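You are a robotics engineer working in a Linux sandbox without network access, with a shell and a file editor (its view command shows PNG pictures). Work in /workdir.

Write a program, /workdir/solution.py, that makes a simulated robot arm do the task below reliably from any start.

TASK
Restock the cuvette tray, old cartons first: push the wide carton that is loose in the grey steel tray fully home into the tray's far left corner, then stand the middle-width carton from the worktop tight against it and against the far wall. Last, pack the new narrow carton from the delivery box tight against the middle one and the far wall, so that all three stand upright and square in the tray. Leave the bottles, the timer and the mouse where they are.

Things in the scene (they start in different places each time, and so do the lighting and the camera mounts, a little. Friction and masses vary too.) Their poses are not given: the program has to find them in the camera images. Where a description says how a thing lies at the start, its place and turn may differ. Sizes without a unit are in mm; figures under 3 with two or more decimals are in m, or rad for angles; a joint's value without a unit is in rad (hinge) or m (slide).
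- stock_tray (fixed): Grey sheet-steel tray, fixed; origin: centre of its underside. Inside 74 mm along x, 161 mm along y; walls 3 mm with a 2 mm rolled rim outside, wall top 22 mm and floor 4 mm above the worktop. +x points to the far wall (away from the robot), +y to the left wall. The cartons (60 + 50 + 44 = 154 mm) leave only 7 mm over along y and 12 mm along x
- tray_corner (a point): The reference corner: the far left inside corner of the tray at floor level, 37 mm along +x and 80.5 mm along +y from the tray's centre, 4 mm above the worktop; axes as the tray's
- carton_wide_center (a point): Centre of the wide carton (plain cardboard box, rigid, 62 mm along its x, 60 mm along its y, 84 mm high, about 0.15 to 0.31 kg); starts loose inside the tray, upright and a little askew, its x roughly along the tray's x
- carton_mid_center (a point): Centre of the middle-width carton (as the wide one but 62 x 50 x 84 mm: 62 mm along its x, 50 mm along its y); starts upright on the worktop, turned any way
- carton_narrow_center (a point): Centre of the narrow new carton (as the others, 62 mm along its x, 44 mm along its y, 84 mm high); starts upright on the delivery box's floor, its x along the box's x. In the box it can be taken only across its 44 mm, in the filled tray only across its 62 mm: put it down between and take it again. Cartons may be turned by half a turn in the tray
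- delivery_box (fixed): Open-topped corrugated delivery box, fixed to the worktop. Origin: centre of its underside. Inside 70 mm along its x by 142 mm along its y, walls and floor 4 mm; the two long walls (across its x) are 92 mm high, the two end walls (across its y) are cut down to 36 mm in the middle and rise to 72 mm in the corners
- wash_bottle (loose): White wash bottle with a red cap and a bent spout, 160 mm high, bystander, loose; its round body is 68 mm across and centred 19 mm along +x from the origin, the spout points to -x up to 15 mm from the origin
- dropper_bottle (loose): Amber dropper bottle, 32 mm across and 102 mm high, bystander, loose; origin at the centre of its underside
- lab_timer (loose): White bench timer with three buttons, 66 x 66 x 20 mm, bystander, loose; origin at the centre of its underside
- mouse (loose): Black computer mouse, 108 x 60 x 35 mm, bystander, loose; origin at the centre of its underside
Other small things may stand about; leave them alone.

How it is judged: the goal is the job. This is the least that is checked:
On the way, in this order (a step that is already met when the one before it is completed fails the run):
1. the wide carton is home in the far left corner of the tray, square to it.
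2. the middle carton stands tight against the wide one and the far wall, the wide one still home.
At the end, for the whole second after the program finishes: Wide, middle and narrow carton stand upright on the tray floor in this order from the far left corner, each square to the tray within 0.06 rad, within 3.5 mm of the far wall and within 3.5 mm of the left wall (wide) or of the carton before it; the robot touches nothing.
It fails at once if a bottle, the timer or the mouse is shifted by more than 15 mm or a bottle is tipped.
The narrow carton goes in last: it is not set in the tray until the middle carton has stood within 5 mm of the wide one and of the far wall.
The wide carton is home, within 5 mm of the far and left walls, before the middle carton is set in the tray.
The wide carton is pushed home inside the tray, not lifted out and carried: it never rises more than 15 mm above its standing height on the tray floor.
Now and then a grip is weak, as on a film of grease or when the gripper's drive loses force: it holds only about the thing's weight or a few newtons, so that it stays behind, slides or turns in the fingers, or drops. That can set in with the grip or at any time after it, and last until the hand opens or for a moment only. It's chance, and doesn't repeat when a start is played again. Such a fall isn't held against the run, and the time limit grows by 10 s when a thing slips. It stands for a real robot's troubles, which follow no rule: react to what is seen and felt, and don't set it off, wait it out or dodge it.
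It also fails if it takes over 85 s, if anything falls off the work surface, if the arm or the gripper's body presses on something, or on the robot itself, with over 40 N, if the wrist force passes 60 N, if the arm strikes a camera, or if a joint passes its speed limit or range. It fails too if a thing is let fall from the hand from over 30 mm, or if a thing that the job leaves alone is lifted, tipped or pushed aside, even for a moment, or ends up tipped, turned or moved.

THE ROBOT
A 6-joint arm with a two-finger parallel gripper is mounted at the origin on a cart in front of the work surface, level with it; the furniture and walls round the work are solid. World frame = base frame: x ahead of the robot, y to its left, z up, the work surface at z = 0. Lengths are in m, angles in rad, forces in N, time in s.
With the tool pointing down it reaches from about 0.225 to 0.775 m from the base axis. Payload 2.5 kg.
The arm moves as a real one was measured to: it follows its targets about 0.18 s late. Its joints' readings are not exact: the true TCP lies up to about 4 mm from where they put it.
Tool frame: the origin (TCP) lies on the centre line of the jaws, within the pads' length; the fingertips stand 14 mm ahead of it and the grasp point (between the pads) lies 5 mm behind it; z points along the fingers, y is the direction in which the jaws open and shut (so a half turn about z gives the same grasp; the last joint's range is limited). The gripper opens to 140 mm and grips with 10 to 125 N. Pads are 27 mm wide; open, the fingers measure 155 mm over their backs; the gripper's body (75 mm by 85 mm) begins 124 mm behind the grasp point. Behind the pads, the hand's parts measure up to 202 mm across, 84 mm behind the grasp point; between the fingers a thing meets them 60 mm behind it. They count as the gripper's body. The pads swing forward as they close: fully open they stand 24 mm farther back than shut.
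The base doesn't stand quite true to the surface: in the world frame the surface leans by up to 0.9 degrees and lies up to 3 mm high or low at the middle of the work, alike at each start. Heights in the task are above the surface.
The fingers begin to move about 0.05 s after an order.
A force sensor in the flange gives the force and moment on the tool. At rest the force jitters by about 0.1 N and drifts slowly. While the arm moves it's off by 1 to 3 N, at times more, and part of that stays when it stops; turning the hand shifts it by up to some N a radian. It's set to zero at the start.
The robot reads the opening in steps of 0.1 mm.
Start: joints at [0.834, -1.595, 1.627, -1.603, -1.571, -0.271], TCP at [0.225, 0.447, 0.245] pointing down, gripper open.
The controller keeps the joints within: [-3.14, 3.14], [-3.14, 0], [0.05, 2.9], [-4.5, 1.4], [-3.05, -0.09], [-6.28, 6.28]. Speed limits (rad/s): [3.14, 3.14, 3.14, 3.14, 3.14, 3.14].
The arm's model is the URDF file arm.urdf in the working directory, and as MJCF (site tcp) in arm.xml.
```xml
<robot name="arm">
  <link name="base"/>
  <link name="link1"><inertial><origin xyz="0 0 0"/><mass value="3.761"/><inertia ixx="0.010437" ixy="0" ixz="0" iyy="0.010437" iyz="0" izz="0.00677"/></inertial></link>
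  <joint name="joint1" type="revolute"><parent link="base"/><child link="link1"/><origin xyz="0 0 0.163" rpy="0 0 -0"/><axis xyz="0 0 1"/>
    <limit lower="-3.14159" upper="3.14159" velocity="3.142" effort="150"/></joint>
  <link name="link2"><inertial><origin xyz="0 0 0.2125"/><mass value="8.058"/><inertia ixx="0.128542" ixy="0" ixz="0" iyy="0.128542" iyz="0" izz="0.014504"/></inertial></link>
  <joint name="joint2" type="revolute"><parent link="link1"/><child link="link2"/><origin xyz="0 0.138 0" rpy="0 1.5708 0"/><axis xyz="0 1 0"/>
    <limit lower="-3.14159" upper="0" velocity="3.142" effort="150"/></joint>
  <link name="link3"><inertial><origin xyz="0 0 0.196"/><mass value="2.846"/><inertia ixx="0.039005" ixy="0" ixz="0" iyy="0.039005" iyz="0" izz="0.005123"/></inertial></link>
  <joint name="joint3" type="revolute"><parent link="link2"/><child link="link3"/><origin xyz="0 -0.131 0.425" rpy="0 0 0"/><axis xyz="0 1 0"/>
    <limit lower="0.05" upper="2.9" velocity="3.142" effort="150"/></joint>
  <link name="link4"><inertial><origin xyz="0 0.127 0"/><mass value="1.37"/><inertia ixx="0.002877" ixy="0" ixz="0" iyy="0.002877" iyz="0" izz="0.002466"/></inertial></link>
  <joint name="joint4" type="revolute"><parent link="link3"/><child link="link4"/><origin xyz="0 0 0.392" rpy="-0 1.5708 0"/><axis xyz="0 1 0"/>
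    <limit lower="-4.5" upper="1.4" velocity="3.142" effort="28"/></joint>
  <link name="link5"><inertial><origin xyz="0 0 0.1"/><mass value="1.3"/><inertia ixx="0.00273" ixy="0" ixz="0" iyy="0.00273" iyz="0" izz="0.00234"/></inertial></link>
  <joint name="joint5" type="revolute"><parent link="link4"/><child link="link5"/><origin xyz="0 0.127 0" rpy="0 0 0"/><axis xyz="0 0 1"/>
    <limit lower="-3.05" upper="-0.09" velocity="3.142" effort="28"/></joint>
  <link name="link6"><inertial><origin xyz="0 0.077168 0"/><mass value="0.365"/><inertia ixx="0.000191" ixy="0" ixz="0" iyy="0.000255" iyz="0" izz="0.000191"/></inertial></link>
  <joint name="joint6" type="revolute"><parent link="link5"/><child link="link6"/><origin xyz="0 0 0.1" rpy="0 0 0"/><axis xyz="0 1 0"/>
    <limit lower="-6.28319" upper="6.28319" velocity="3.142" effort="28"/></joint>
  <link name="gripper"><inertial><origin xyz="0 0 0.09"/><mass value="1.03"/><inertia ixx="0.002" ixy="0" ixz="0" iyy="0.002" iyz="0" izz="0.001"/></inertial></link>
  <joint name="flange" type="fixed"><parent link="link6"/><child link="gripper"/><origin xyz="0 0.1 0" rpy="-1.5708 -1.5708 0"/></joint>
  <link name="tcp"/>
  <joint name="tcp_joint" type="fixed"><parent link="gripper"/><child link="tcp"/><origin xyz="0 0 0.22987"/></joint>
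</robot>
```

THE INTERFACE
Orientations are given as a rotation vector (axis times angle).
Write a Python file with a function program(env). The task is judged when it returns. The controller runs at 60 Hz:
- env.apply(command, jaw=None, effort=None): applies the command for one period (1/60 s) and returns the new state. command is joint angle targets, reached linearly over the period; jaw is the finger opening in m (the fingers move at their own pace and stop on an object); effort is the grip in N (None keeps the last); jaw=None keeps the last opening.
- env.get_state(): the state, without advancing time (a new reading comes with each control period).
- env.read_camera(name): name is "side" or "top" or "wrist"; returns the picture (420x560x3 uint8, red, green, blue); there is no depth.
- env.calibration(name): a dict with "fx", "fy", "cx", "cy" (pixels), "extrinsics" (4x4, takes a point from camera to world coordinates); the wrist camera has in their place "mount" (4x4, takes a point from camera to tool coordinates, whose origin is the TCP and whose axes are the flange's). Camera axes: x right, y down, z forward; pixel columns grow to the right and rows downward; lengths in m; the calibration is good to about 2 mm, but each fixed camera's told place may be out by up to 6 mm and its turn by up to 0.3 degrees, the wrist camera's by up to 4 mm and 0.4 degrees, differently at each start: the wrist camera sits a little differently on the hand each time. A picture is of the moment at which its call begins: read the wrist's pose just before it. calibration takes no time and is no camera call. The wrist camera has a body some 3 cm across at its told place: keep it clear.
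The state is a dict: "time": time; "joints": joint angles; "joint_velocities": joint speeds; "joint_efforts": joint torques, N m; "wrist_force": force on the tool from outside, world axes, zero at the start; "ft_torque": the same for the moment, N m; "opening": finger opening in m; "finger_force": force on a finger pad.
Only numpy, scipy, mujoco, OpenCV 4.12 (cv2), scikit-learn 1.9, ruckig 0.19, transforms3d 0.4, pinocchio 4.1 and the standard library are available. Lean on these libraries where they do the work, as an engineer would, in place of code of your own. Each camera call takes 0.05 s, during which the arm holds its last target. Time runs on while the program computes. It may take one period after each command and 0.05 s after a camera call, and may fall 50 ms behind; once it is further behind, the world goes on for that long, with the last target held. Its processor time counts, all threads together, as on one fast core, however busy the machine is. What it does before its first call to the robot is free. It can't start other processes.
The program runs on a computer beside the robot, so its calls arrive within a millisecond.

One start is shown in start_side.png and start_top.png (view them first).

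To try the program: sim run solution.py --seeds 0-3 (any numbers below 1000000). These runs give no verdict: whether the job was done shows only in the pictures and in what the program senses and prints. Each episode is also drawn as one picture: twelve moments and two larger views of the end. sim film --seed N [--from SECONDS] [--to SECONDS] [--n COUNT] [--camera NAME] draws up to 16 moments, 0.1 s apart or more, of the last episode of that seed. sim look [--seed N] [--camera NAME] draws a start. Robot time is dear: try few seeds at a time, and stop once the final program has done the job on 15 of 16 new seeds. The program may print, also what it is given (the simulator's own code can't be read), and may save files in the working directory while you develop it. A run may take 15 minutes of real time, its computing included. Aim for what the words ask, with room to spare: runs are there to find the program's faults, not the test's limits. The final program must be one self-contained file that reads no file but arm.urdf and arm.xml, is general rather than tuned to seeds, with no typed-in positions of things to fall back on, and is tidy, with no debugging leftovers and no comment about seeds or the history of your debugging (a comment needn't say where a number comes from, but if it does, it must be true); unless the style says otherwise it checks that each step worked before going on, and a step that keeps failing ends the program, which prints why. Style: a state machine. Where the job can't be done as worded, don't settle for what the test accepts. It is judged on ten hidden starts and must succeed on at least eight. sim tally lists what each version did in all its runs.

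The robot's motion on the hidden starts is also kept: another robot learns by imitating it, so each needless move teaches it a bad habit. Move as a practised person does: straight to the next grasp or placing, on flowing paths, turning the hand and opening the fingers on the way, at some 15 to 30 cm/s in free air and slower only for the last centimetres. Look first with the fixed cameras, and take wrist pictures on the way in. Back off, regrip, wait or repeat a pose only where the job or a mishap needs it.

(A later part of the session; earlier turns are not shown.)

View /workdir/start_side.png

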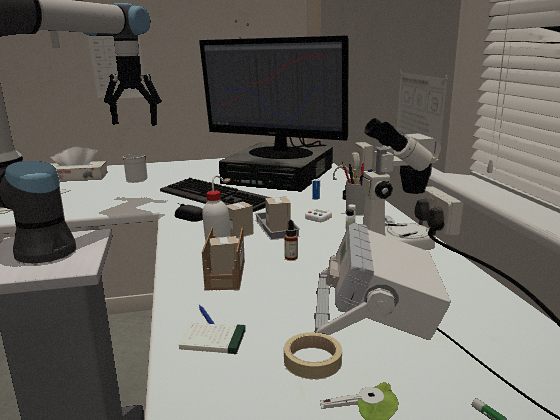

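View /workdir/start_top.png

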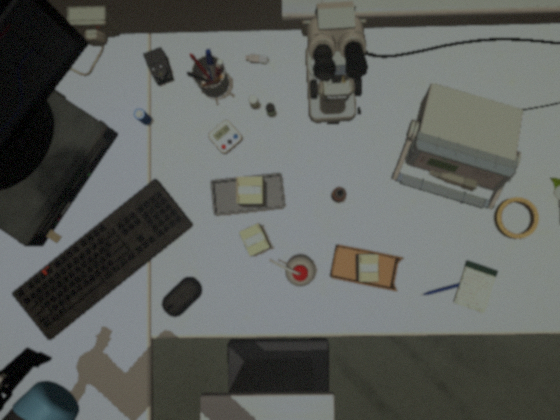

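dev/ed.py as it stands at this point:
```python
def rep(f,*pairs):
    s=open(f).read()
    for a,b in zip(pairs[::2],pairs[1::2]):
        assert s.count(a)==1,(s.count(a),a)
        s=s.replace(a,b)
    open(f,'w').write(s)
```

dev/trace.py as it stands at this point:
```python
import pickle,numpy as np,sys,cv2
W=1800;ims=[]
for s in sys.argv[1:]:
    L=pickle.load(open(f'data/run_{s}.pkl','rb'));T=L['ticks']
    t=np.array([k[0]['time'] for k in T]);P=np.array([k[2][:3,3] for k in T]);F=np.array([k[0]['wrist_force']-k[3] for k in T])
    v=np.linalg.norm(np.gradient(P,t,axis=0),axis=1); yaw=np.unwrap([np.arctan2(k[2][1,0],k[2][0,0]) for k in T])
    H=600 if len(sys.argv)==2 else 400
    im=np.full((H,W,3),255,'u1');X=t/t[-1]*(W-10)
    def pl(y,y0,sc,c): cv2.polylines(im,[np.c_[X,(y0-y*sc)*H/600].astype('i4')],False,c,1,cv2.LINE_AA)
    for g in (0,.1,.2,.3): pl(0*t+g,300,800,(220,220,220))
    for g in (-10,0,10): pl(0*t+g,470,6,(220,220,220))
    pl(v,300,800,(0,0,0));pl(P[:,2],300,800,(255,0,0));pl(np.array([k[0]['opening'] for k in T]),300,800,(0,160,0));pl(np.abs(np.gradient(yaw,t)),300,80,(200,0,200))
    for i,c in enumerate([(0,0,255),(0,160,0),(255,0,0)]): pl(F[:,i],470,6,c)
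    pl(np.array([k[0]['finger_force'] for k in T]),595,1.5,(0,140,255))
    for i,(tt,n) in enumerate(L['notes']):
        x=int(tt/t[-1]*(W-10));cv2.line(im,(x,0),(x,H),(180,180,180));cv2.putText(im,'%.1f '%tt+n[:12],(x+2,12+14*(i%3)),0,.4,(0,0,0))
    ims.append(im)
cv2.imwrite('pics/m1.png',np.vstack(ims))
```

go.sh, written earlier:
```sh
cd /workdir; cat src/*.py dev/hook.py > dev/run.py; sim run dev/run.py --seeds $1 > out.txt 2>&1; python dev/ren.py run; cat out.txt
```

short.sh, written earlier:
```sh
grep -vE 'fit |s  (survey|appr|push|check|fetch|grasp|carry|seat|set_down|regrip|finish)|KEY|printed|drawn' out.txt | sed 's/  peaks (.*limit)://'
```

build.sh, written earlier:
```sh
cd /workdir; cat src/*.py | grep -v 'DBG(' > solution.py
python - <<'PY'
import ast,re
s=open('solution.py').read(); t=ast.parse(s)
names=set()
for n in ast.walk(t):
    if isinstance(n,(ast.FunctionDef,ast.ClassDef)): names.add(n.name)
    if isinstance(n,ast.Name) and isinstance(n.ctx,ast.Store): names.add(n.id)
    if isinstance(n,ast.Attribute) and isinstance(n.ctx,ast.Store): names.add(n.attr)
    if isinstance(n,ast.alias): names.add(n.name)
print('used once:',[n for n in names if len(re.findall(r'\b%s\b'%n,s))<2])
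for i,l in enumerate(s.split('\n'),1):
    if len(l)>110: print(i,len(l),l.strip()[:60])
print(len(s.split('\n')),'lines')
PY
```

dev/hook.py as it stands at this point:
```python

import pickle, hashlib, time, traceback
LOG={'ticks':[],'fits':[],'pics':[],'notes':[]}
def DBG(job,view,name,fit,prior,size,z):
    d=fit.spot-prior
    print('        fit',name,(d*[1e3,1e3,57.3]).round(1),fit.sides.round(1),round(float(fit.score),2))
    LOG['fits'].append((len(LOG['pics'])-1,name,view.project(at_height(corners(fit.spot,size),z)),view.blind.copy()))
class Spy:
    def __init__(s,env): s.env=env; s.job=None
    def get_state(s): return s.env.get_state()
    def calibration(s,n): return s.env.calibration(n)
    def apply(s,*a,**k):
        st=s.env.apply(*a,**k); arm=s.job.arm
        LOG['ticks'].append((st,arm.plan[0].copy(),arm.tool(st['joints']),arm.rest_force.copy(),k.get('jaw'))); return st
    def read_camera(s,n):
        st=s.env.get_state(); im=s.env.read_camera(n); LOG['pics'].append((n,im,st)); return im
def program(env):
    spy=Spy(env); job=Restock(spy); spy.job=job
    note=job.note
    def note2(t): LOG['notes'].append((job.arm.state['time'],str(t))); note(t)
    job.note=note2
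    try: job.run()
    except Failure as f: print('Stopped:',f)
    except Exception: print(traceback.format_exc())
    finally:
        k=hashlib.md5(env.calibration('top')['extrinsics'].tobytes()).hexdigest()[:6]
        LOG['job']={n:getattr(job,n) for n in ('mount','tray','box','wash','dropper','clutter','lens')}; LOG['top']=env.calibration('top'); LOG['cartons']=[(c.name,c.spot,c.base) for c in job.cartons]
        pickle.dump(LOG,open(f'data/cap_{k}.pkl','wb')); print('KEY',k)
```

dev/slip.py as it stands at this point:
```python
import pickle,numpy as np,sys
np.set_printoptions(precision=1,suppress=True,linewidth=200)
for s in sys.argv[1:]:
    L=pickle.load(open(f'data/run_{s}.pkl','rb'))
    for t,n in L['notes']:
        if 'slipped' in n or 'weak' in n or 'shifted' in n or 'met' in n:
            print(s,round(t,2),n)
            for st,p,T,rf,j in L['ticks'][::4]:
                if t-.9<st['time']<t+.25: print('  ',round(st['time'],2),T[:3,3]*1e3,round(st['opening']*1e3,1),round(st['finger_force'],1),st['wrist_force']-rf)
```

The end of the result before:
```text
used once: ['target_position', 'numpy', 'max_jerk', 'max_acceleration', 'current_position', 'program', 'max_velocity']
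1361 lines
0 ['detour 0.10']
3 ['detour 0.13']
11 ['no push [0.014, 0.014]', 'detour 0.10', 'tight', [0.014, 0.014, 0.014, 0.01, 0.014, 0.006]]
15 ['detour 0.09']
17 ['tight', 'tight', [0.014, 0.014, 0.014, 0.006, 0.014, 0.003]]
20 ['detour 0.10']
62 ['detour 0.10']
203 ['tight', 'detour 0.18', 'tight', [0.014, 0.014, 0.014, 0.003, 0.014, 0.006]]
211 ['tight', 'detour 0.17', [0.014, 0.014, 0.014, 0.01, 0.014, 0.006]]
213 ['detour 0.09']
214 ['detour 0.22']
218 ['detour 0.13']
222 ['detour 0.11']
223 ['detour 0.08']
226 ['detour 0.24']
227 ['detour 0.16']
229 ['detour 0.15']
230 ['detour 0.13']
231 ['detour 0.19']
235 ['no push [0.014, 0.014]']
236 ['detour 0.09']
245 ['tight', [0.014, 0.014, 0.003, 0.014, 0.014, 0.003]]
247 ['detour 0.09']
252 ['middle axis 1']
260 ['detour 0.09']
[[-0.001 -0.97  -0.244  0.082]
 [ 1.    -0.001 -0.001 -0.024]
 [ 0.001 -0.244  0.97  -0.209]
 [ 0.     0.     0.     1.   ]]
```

```bash
cd /workdir && python - <<'EOF'
import sys; sys.path.insert(0,'dev')
from ed import rep
rep('dev/hook.py',"    try: job.run()\n","""    home=job.arm.goal
    try:
        job.run(); a=job.arm; a.move(np.r_[a.goal[:2],.28,a.goal[3:]]); a.move(home+upwards(.04),.4); a.run(); a.wait(.2); LOG['end']=env.read_camera('top')
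""")
EOF
cat > dev/diff.py <<'EOF'
import pickle,sys,cv2,numpy as np
rows=[]
for s in sys.argv[1:]:
    L=pickle.load(open(f'data/run_{s}.pkl','rb'))
    if 'end' not in L: continue
    a=L['pics'][0][1].astype(int); b=L['end'].astype(int); d=np.clip(128+3*(b-a),0,255)
    im=np.hstack([x[70:340,130:470,::-1] for x in (b,d)]).astype('u1'); im=cv2.resize(im,None,fx=1.4,fy=1.4); cv2.putText(im,s,(5,20),0,.7,(0,0,255),2); rows.append(im)
if len(rows)%2: rows.append(rows[0]*0)
cv2.imwrite('pics/d.png',np.vstack([np.hstack(rows[i:i+2]) for i in range(0,len(rows),2)]))
EOF
bash dev/go.sh 107,235,203,226,252,245 >/dev/null; bash dev/short.sh; python dev/diff.py 107 235 203 226 252 245
```

View /workdir/pics/d.png

```text
seed 107: ran (29.52 s, 0.46 s of it while the program computed)
 {'wrist_N': 13.94, 'joint_speed': 0.6}
      6.2 s  wide carton: gaps of 0.0 mm ahead and -0.5 mm to the left, 0.006 rad askew
     12.6 s  middle carton: gaps of 0.4 mm ahead and -0.3 mm to the left, 0.009 rad askew
     24.3 s  narrow carton: gaps of 0.0 mm ahead and -0.2 mm to the left, 0.002 rad askew
     24.9 s  all three cartons are home
seed 235: ran (29.13 s, 0.52 s of it while the program computed)
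 {'wrist_N': 11.91, 'joint_speed': 0.54}
      3.2 s  a bottle is in the way of the open hand: the carton is slid home between the fingers
      8.0 s  wide carton: gaps of 0.0 mm ahead and 0.0 mm to the left, 0.006 rad askew
     13.6 s  middle carton: gaps of 0.0 mm ahead and -0.3 mm to the left, 0.005 rad askew
     24.0 s  narrow carton: gaps of 0.0 mm ahead and -0.0 mm to the left, 0.003 rad askew
     24.5 s  all three cartons are home
seed 203: ran (29.65 s, 0.4 s of it while the program computed)
 {'wrist_N': 20.94, 'joint_speed': 0.54}
      5.3 s  wide carton: gaps of 0.0 mm ahead and -0.0 mm to the left, 0.002 rad askew
      8.3 s  the grip is weak
      8.3 s  recover
      8.3 s  put_down
     14.1 s  middle carton: gaps of -0.0 mm ahead and -0.7 mm to the left, 0.004 rad askew
     24.5 s  narrow carton: gaps of 0.1 mm ahead and 0.2 mm to the left, 0.002 rad askew
     25.1 s  all three cartons are home
seed 226: ran (30.86 s, 0.47 s of it while the program computed)
 {'wrist_N': 11.17, 'joint_speed': 0.65}
      6.2 s  wide carton: gaps of -0.0 mm ahead and -0.5 mm to the left, 0.006 rad askew
      9.5 s  the grip is weak
      9.5 s  recover
      9.5 s  put_down
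     15.1 s  middle carton: gaps of 0.0 mm ahead and -0.7 mm to the left, 0.019 rad askew
     25.8 s  narrow carton: gaps of -0.0 mm ahead and 0.1 mm to the left, 0.002 rad askew
     26.3 s  all three cartons are home
seed 252: ran (34.73 s, 0.44 s of it while the program computed)
 {'wrist_N': 8.87, 'joint_speed': 0.54}
      6.0 s  wide carton: gaps of 0.0 mm ahead and -0.4 mm to the left, 0.001 rad askew
      9.0 s  the grip is weak
      9.0 s  recover
      9.0 s  put_down
     18.2 s  middle carton: gaps of 1.0 mm ahead and -0.3 mm to the left, 0.000 rad askew
     29.4 s  narrow carton: gaps of 1.1 mm ahead and -0.2 mm to the left, 0.003 rad askew
     29.9 s  all three cartons are home
seed 245: ran (27.89 s, 0.38 s of it while the program computed)
 {'wrist_N': 19.06, 'joint_speed': 0.58}
      5.7 s  wide carton: gaps of 1.2 mm ahead and -0.7 mm to the left, 0.002 rad askew
     12.4 s  middle carton: gaps of 1.5 mm ahead and -0.4 mm to the left, 0.003 rad askew
     22.9 s  narrow carton: gaps of 1.5 mm ahead and -0.2 mm to the left, 0.003 rad askew
     23.4 s  all three cartons are home
6 run
```

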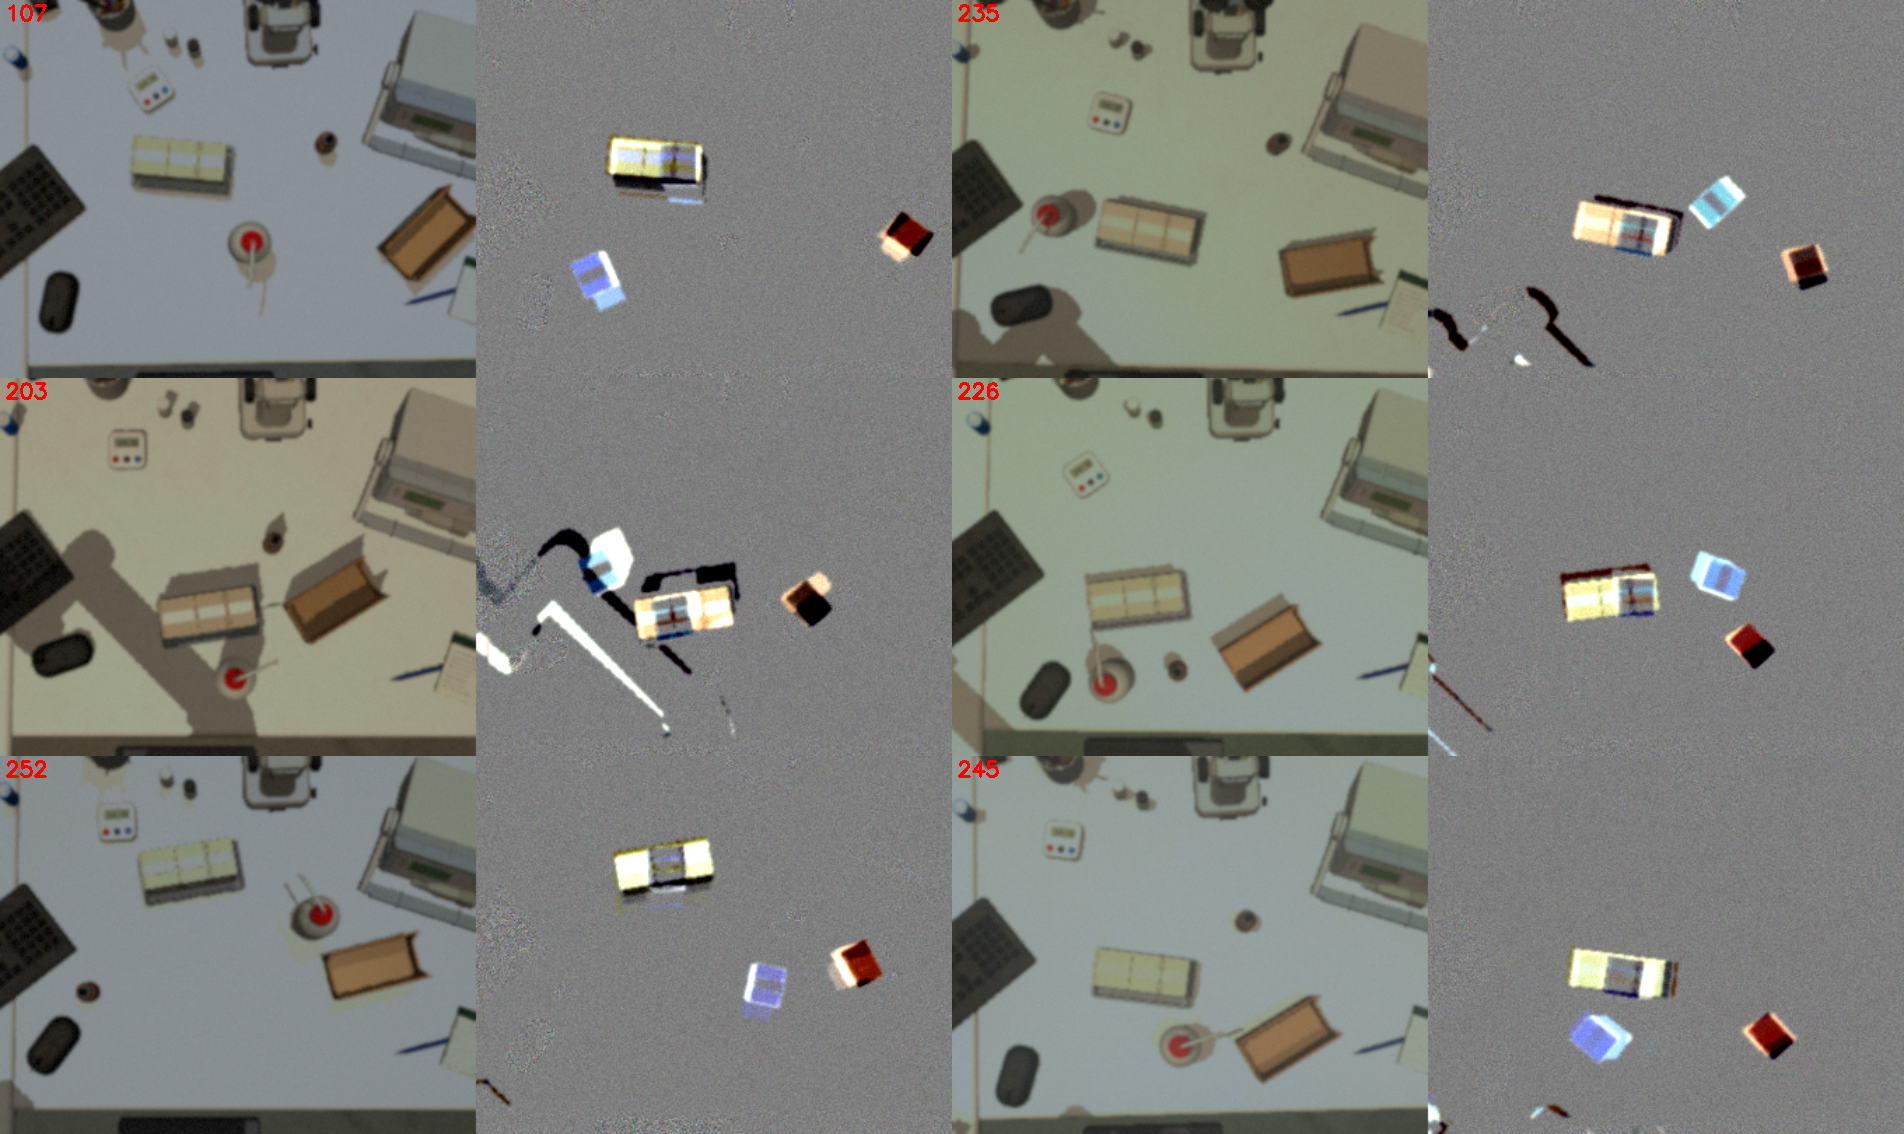

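```bash
cd /workdir && python dev/slip.py 203 226 252 34 | awk '{print}' | cut -c1-90; python dev/trace.py 203 245 252
```

View /workdir/pics/m1.png

```text
203 8.32 the grip is weak
   7.47 [560.5  81.8  85.9] 83.9 0.0 [ 0.2  0.6 -0.6]
   7.53 [560.5  81.7  74.6] 83.9 0.0 [-0.  -0.8  0.1]
   7.6 [560.3  81.7  64.7] 83.9 0.0 [ 0.  -0.5 -0.7]
   7.67 [560.2  81.7  57.6] 83.9 0.0 [ 0.1  0.2 -0.6]
   7.73 [560.1  81.7  53.4] 83.9 0.0 [ 0.2 -0.1  0.2]
   7.8 [560.2  81.7  51.3] 83.9 0.0 [-0.3 -0.2  0.1]
   7.87 [560.2  81.7  50.2] 74.1 0.0 [0.  0.1 0.3]
   7.93 [560.5  81.7  50. ] 61.2 35.0 [-2.9  0.   4. ]
   8.0 [560.5  81.7  50. ] 61.2 35.4 [-2.   0.8 10.4]
   8.07 [560.5  81.7  50. ] 61.2 35.5 [-2.2  0.7 10.8]
   8.13 [560.5  81.7  49.9] 61.2 35.7 [-0.1  0.3  3.9]
   8.2 [560.3  81.7  50.2] 61.4 25.4 [ 0.  -0.4 -2.4]
   8.27 [560.   81.7  52.4] 61.6 17.7 [ 0.6 -0.  -2.3]
   8.33 [560.   81.7  57.7] 61.6 15.4 [ 0.9  0.5 -2.1]
   8.4 [560.4  81.7  65.3] 61.6 12.6 [-0.7  0.1  2.1]
   8.47 [560.9  81.6  66.2] 61.6 12.4 [ 0.4 -0.4  1.9]
   8.53 [560.6  81.7  63.7] 61.4 15.2 [1.3 0.2 1. ]
226 9.5 the grip is weak
   8.67 [ 547.3 -175.8   97.2] 83.9 0.0 [0.8 0.8 0.5]
   8.73 [ 547.4 -175.7   85.9] 83.9 0.0 [-0.1  0.2  0.6]
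   8.8 [ 547.3 -175.7   74.6] 83.9 0.0 [ 0.4 -1.1 -0.6]
   8.87 [ 547.2 -175.6   64.7] 83.9 0.0 [ 0.2 -0.4 -1.4]
   8.93 [ 547.1 -175.5   57.7] 83.9 0.0 [-0.3  0.3 -1.1]
   9.0 [ 547.  -175.4   53.4] 83.9 0.0 [-0.2  0.4 -0.9]
   9.07 [ 547.1 -175.5   51.3] 83.9 0.0 [ 0.4  0.4 -0.5]
   9.13 [ 547.1 -175.5   50.2] 74.1 0.0 [ 0.8 -0.  -0.4]
   9.2 [ 547.3 -175.4   49.9] 61.2 35.5 [ 1.2 -1.5  0.8]
   9.27 [ 547.4 -175.5   49.9] 61.2 36.2 [-1.3  1.3  7.4]
   9.33 [ 547.4 -175.5   49.9] 61.2 36.3 [-1.4  1.3  7.7]
   9.4 [ 547.4 -175.5   49.9] 61.2 36.1 [0.3 0.5 2.9]
   9.47 [ 547.1 -175.4   50.1] 61.7 14.7 [ 0.6  0.2 -2.2]
   9.53 [ 547.  -175.3   52.4] 61.9 5.8 [ 0.7  0.3 -1.1]
   9.6 [ 547.2 -175.4   55.9] 61.9 5.2 [0.4 0.8 1.1]
   9.67 [ 547.4 -175.5   56.4] 61.9 5.2 [0.8 1.1 0.4]
   9.73 [ 547.3 -175.4   55.8] 61.9 5.3 [ 0.6  0.6 -0.1]
252 9.0 the grip is weak
   8.12 [ 494.2 -187.7  105.1] 72.0 0.0 [-0.2  0.1  0.7]
   8.18 [ 494.2 -187.7   94.6] 72.0 0.0 [-0.1  1.2  1.2]
   8.25 [ 494.2 -187.6   83.3] 72.0 0.0 [0.6 0.4 0.8]
   8.32 [ 494.1 -187.6   72.4] 72.0 0.0 [ 0.  -0.2 -0.3]
   8.38 [ 493.9 -187.5   63.5] 72.0 0.0 [ 0.1  0.4 -1.1]
   8.45 [ 493.8 -187.4   57.5] 72.0 0.0 [-0.3  0.5 -0.9]
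   8.52 [ 493.7 -187.3   54.1] 72.0 0.0 [-0.3 -0.6 -0.9]
   8.58 [ 493.8 -187.4   52.5] 72.0 0.0 [ 0.3 -0.4  0.3]
   8.65 [ 493.8 -187.4   51.6] 57.9 0.0 [-0.3 -0.6 -0.3]
   8.72 [ 494.1 -187.6   51.6] 49.2 35.5 [-0.   0.4  6. ]
   8.78 [ 494.1 -187.6   51.5] 49.2 35.7 [-1.9  0.7  8.5]
   8.85 [ 494.1 -187.6   51.5] 49.2 35.7 [-2.3  1.   9.1]
   8.92 [ 494.  -187.5   51.5] 49.2 35.2 [ 0.9 -0.8  1.2]
   8.98 [ 493.7 -187.3   52.1] 49.8 8.2 [-0.2 -0.4 -1. ]
   9.05 [ 493.7 -187.3   54.6] 49.8 4.4 [-0.2 -0.3  0.2]
   9.12 [ 494.  -187.4   57.1] 49.8 4.1 [-0.   0.5  1. ]
   9.18 [ 494.  -187.4   57.2] 49.8 4.1 [-0.1  0.2  0.8]
34 9.12 the grip is weak
   8.26 [ 450.2 -192.   105.1] 83.9 0.0 [-0.   0.1 -0.4]
   8.32 [ 450.2 -191.8   94.4] 83.9 0.0 [ 0.3  0.7 -0.3]
   8.39 [ 450.1 -191.7   83. ] 83.9 0.0 [-0.6  0.7  0.6]
   8.46 [ 450.  -191.6   71.9] 83.9 0.0 [0.3 0.8 0. ]
   8.53 [ 449.8 -191.4   62.7] 83.9 0.0 [ 0.5  0.7 -0.3]
   8.59 [ 449.7 -191.3   56.3] 83.9 0.0 [-0.1 -0.  -0.7]
   8.66 [ 449.7 -191.3   52.8] 83.9 0.0 [ 0.5 -0.4 -0.9]
   8.72 [ 449.7 -191.3   50.9] 83.9 0.0 [ 0.1  0.6 -0.5]
   8.79 [ 449.7 -191.3   50.1] 70.0 0.0 [ 0.3  0.5 -0.1]
   8.86 [ 450.  -191.4   49.9] 61.2 36.3 [-1.8  1.9  8.8]
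   8.93 [ 450.  -191.4   49.9] 61.2 36.4 [-2.8  2.3 11.4]
   8.99 [ 450.  -191.4   49.9] 61.2 36.5 [-3.3  2.4 12.1]
   9.06 [ 449.9 -191.4   49.8] 61.2 35.9 [0.9 0.2 1.1]
   9.12 [ 449.7 -191.3   50.5] 61.7 10.8 [-0.6 -0.6 -1.8]
   9.19 [ 449.6 -191.3   53.3] 61.7 9.2 [-0.1  0.2 -0.3]
   9.26 [ 449.9 -191.3   55.1] 61.7 8.7 [-0.1  1.3  0.3]
   9.32 [ 449.9 -191.4   55.1] 61.7 8.8 [0.4 1.  1.2]
34 18.16 the grip is weak
   17.31 [ 454.1 -353.7  102.7] 66.0 0.0 [-0.3  0.6 -0.2]
   17.38 [ 454.1 -353.4   92.2] 66.0 0.0 [-0.  -0.1 -0.8]
   17.44 [ 454.1 -353.2   81.5] 66.0 0.0 [-0.5 -0.3 -0.1]
   17.51 [ 454.  -353.    71.8] 66.0 0.0 [-0.4  0.5 -1.2]
   17.57 [ 453.9 -352.8   64.6] 66.0 0.0 [ 0.4  0.8 -0.3]
   17.64 [ 453.8 -352.7   60. ] 66.0 0.0 [-0.8 -0.5 -1.1]
   17.71 [ 453.9 -352.8   57.8] 66.0 0.0 [-0.4 -0.4 -0.5]
   17.77 [ 453.9 -352.8   56.6] 60.1 0.0 [-0.2 -0.  -0.1]
   17.84 [ 453.9 -352.8   56.1] 43.8 6.2 [-1.5  1.9  8.3]
   17.91 [ 454.  -352.9   56.2] 43.2 35.2 [-1.1  1.9  7.1]
   17.98 [ 454.1 -352.9   56.2] 43.2 35.3 [-1.8  1.8  8. ]
   18.04 [ 454.1 -352.9   56.1] 43.2 35.3 [-0.6  1.2  4.3]
   18.11 [ 454.  -352.9   56. ] 43.5 20.4 [-0.7  0.6  1.6]
   18.18 [ 453.9 -352.8   56. ] 43.7 11.7 [-0.1  0.2 -0.3]
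   18.24 [ 453.8 -352.7   56.5] 43.7 11.1 [ 0.3  0.  -0.8]
   18.31 [ 453.8 -352.7   57.7] 43.7 10.7 [-0.3 -0.4 -0.5]
   18.38 [ 453.9 -352.8   58.8] 43.7 10.4 [ 0.2 -0.  -0.6]
```

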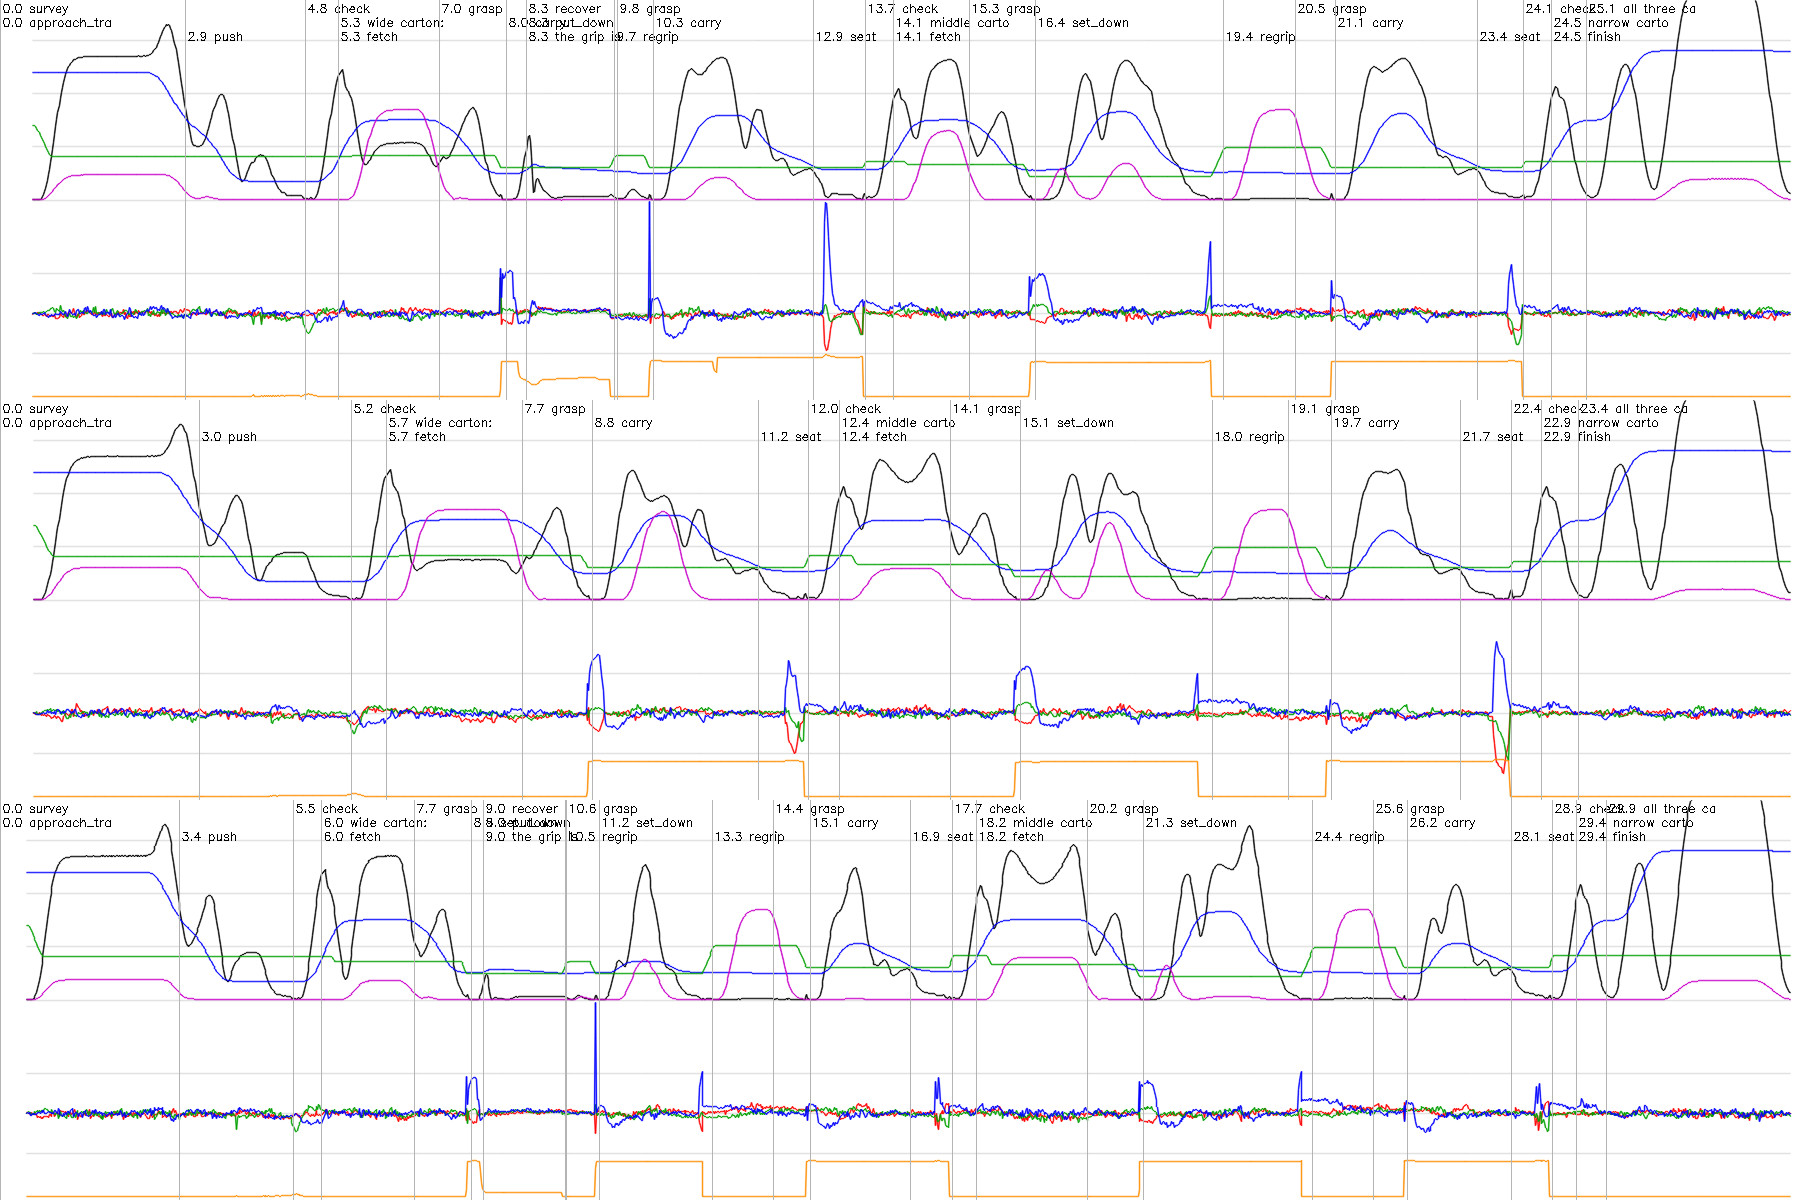

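```bash
cd /workdir && bash dev/build.sh && md5sum solution.py && sim run solution.py --seeds 108-111 > out.txt 2>&1; cp out.txt final_1.txt; bash dev/short.sh; grep drawn out.txt
```

```text
used once: ['max_jerk', 'target_position', 'max_velocity', 'program', 'numpy', 'current_position', 'max_acceleration']
1361 lines
94358d9f1e2abd2b01e25835629422cc  solution.py
seed 108: ran (25.5 s, 0.4 s of it while the program computed)
 {'wrist_N': 14.77, 'joint_speed': 0.54}
      6.2 s  wide carton: gaps of 0.6 mm ahead and -0.7 mm to the left, 0.002 rad askew
     12.2 s  middle carton: gaps of 0.6 mm ahead and -0.2 mm to the left, 0.003 rad askew
     23.6 s  narrow carton: gaps of 0.6 mm ahead and -0.1 mm to the left, 0.001 rad askew
     24.2 s  all three cartons are home
seed 109: ran (25.01 s, 0.42 s of it while the program computed)
 {'wrist_N': 8.7, 'joint_speed': 0.65}
      6.5 s  wide carton: gaps of 0.9 mm ahead and -0.3 mm to the left, 0.004 rad askew
     12.5 s  middle carton: gaps of 0.7 mm ahead and -0.4 mm to the left, 0.003 rad askew
     23.2 s  narrow carton: gaps of -0.0 mm ahead and -0.1 mm to the left, 0.005 rad askew
     23.7 s  all three cartons are home
seed 110: ran (23.99 s, 0.42 s of it while the program computed)
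 {'wrist_N': 11.24, 'joint_speed': 0.55}
      5.6 s  wide carton: gaps of 0.0 mm ahead and -0.8 mm to the left, 0.002 rad askew
     11.7 s  middle carton: gaps of 0.4 mm ahead and -0.6 mm to the left, 0.005 rad askew
     22.1 s  narrow carton: gaps of 0.0 mm ahead and -0.3 mm to the left, 0.012 rad askew
     22.7 s  all three cartons are home
seed 111: ran (25.63 s, 0.42 s of it while the program computed)
 {'wrist_N': 11.01, 'joint_speed': 0.54}
      6.2 s  wide carton: gaps of 0.0 mm ahead and -0.3 mm to the left, 0.009 rad askew
     12.3 s  middle carton: gaps of 0.5 mm ahead and -0.6 mm to the left, 0.004 rad askew
     23.8 s  narrow carton: gaps of 0.0 mm ahead and -0.0 mm to the left, 0.003 rad askew
     24.3 s  all three cartons are home
4 run
seed 108 drawn, picture: /workdir/pics/film_198_108.png
seed 109 drawn, picture: /workdir/pics/film_198_109.png
seed 110 drawn, picture: /workdir/pics/film_198_110.png
seed 111 drawn, picture: /workdir/pics/film_198_111.png
```

```bash
cd /workdir && sim run solution.py --seeds 112-117 > out.txt 2>&1; cp out.txt final_2.txt; bash dev/short.sh; grep drawn out.txt
```

```text
seed 112: ran (24.91 s, 0.47 s of it while the program computed)
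 {'wrist_N': 19.8, 'joint_speed': 0.55}
      5.7 s  wide carton: gaps of 1.0 mm ahead and -0.5 mm to the left, 0.000 rad askew
     12.2 s  middle carton: gaps of 0.0 mm ahead and 1.1 mm to the left, 0.003 rad askew
     23.1 s  narrow carton: gaps of -0.0 mm ahead and -1.2 mm to the left, 0.010 rad askew
     23.6 s  all three cartons are home
seed 113: ran (24.55 s, 0.4 s of it while the program computed)
 {'wrist_N': 10.84, 'joint_speed': 0.64}
      5.4 s  wide carton: gaps of -0.0 mm ahead and -1.1 mm to the left, 0.004 rad askew
     11.5 s  middle carton: gaps of 0.4 mm ahead and -0.1 mm to the left, 0.001 rad askew
     22.7 s  narrow carton: gaps of 0.1 mm ahead and -0.4 mm to the left, 0.002 rad askew
     23.2 s  all three cartons are home
seed 114: ran (24.6 s, 0.37 s of it while the program computed)
 {'wrist_N': 15.85, 'joint_speed': 0.54}
      5.7 s  wide carton: gaps of 0.0 mm ahead and -0.3 mm to the left, 0.003 rad askew
     12.0 s  middle carton: gaps of 0.3 mm ahead and -0.5 mm to the left, 0.001 rad askew
     22.8 s  narrow carton: gaps of 0.3 mm ahead and -0.2 mm to the left, 0.009 rad askew
     23.3 s  all three cartons are home
seed 115: ran (25.92 s, 0.43 s of it while the program computed)
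 {'wrist_N': 11.46, 'joint_speed': 0.54}
      6.4 s  wide carton: gaps of 0.2 mm ahead and -0.2 mm to the left, 0.003 rad askew
     13.7 s  middle carton: gaps of 0.2 mm ahead and -0.5 mm to the left, 0.000 rad askew
     24.1 s  narrow carton: gaps of -0.0 mm ahead and -0.0 mm to the left, 0.006 rad askew
     24.6 s  all three cartons are home
seed 116: ran (24.85 s, 0.43 s of it while the program computed)
 {'wrist_N': 12.44, 'joint_speed': 0.58}
      6.0 s  wide carton: gaps of 0.9 mm ahead and -0.5 mm to the left, 0.002 rad askew
     13.0 s  middle carton: gaps of 0.5 mm ahead and 0.3 mm to the left, 0.024 rad askew
     23.0 s  narrow carton: gaps of -0.0 mm ahead and -0.3 mm to the left, 0.007 rad askew
     23.6 s  all three cartons are home
seed 117: ran (23.84 s, 0.24 s of it while the program computed)
 {'wrist_N': 8.7, 'joint_speed': 0.63}
      5.5 s  wide carton: gaps of 0.0 mm ahead and -0.5 mm to the left, 0.004 rad askew
     11.2 s  middle carton: gaps of 0.3 mm ahead and -0.7 mm to the left, 0.003 rad askew
     22.0 s  narrow carton: gaps of 0.3 mm ahead and -0.1 mm to the left, 0.004 rad askew
     22.5 s  all three cartons are home
6 run
seed 112 drawn, picture: /workdir/pics/film_204_112.png
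seed 113 drawn, picture: /workdir/pics/film_204_113.png
seed 114 drawn, picture: /workdir/pics/film_204_114.png
seed 115 drawn, picture: /workdir/pics/film_204_115.png
seed 116 drawn, picture: /workdir/pics/film_204_116.png
seed 117 drawn, picture: /workdir/pics/film_204_117.png
```

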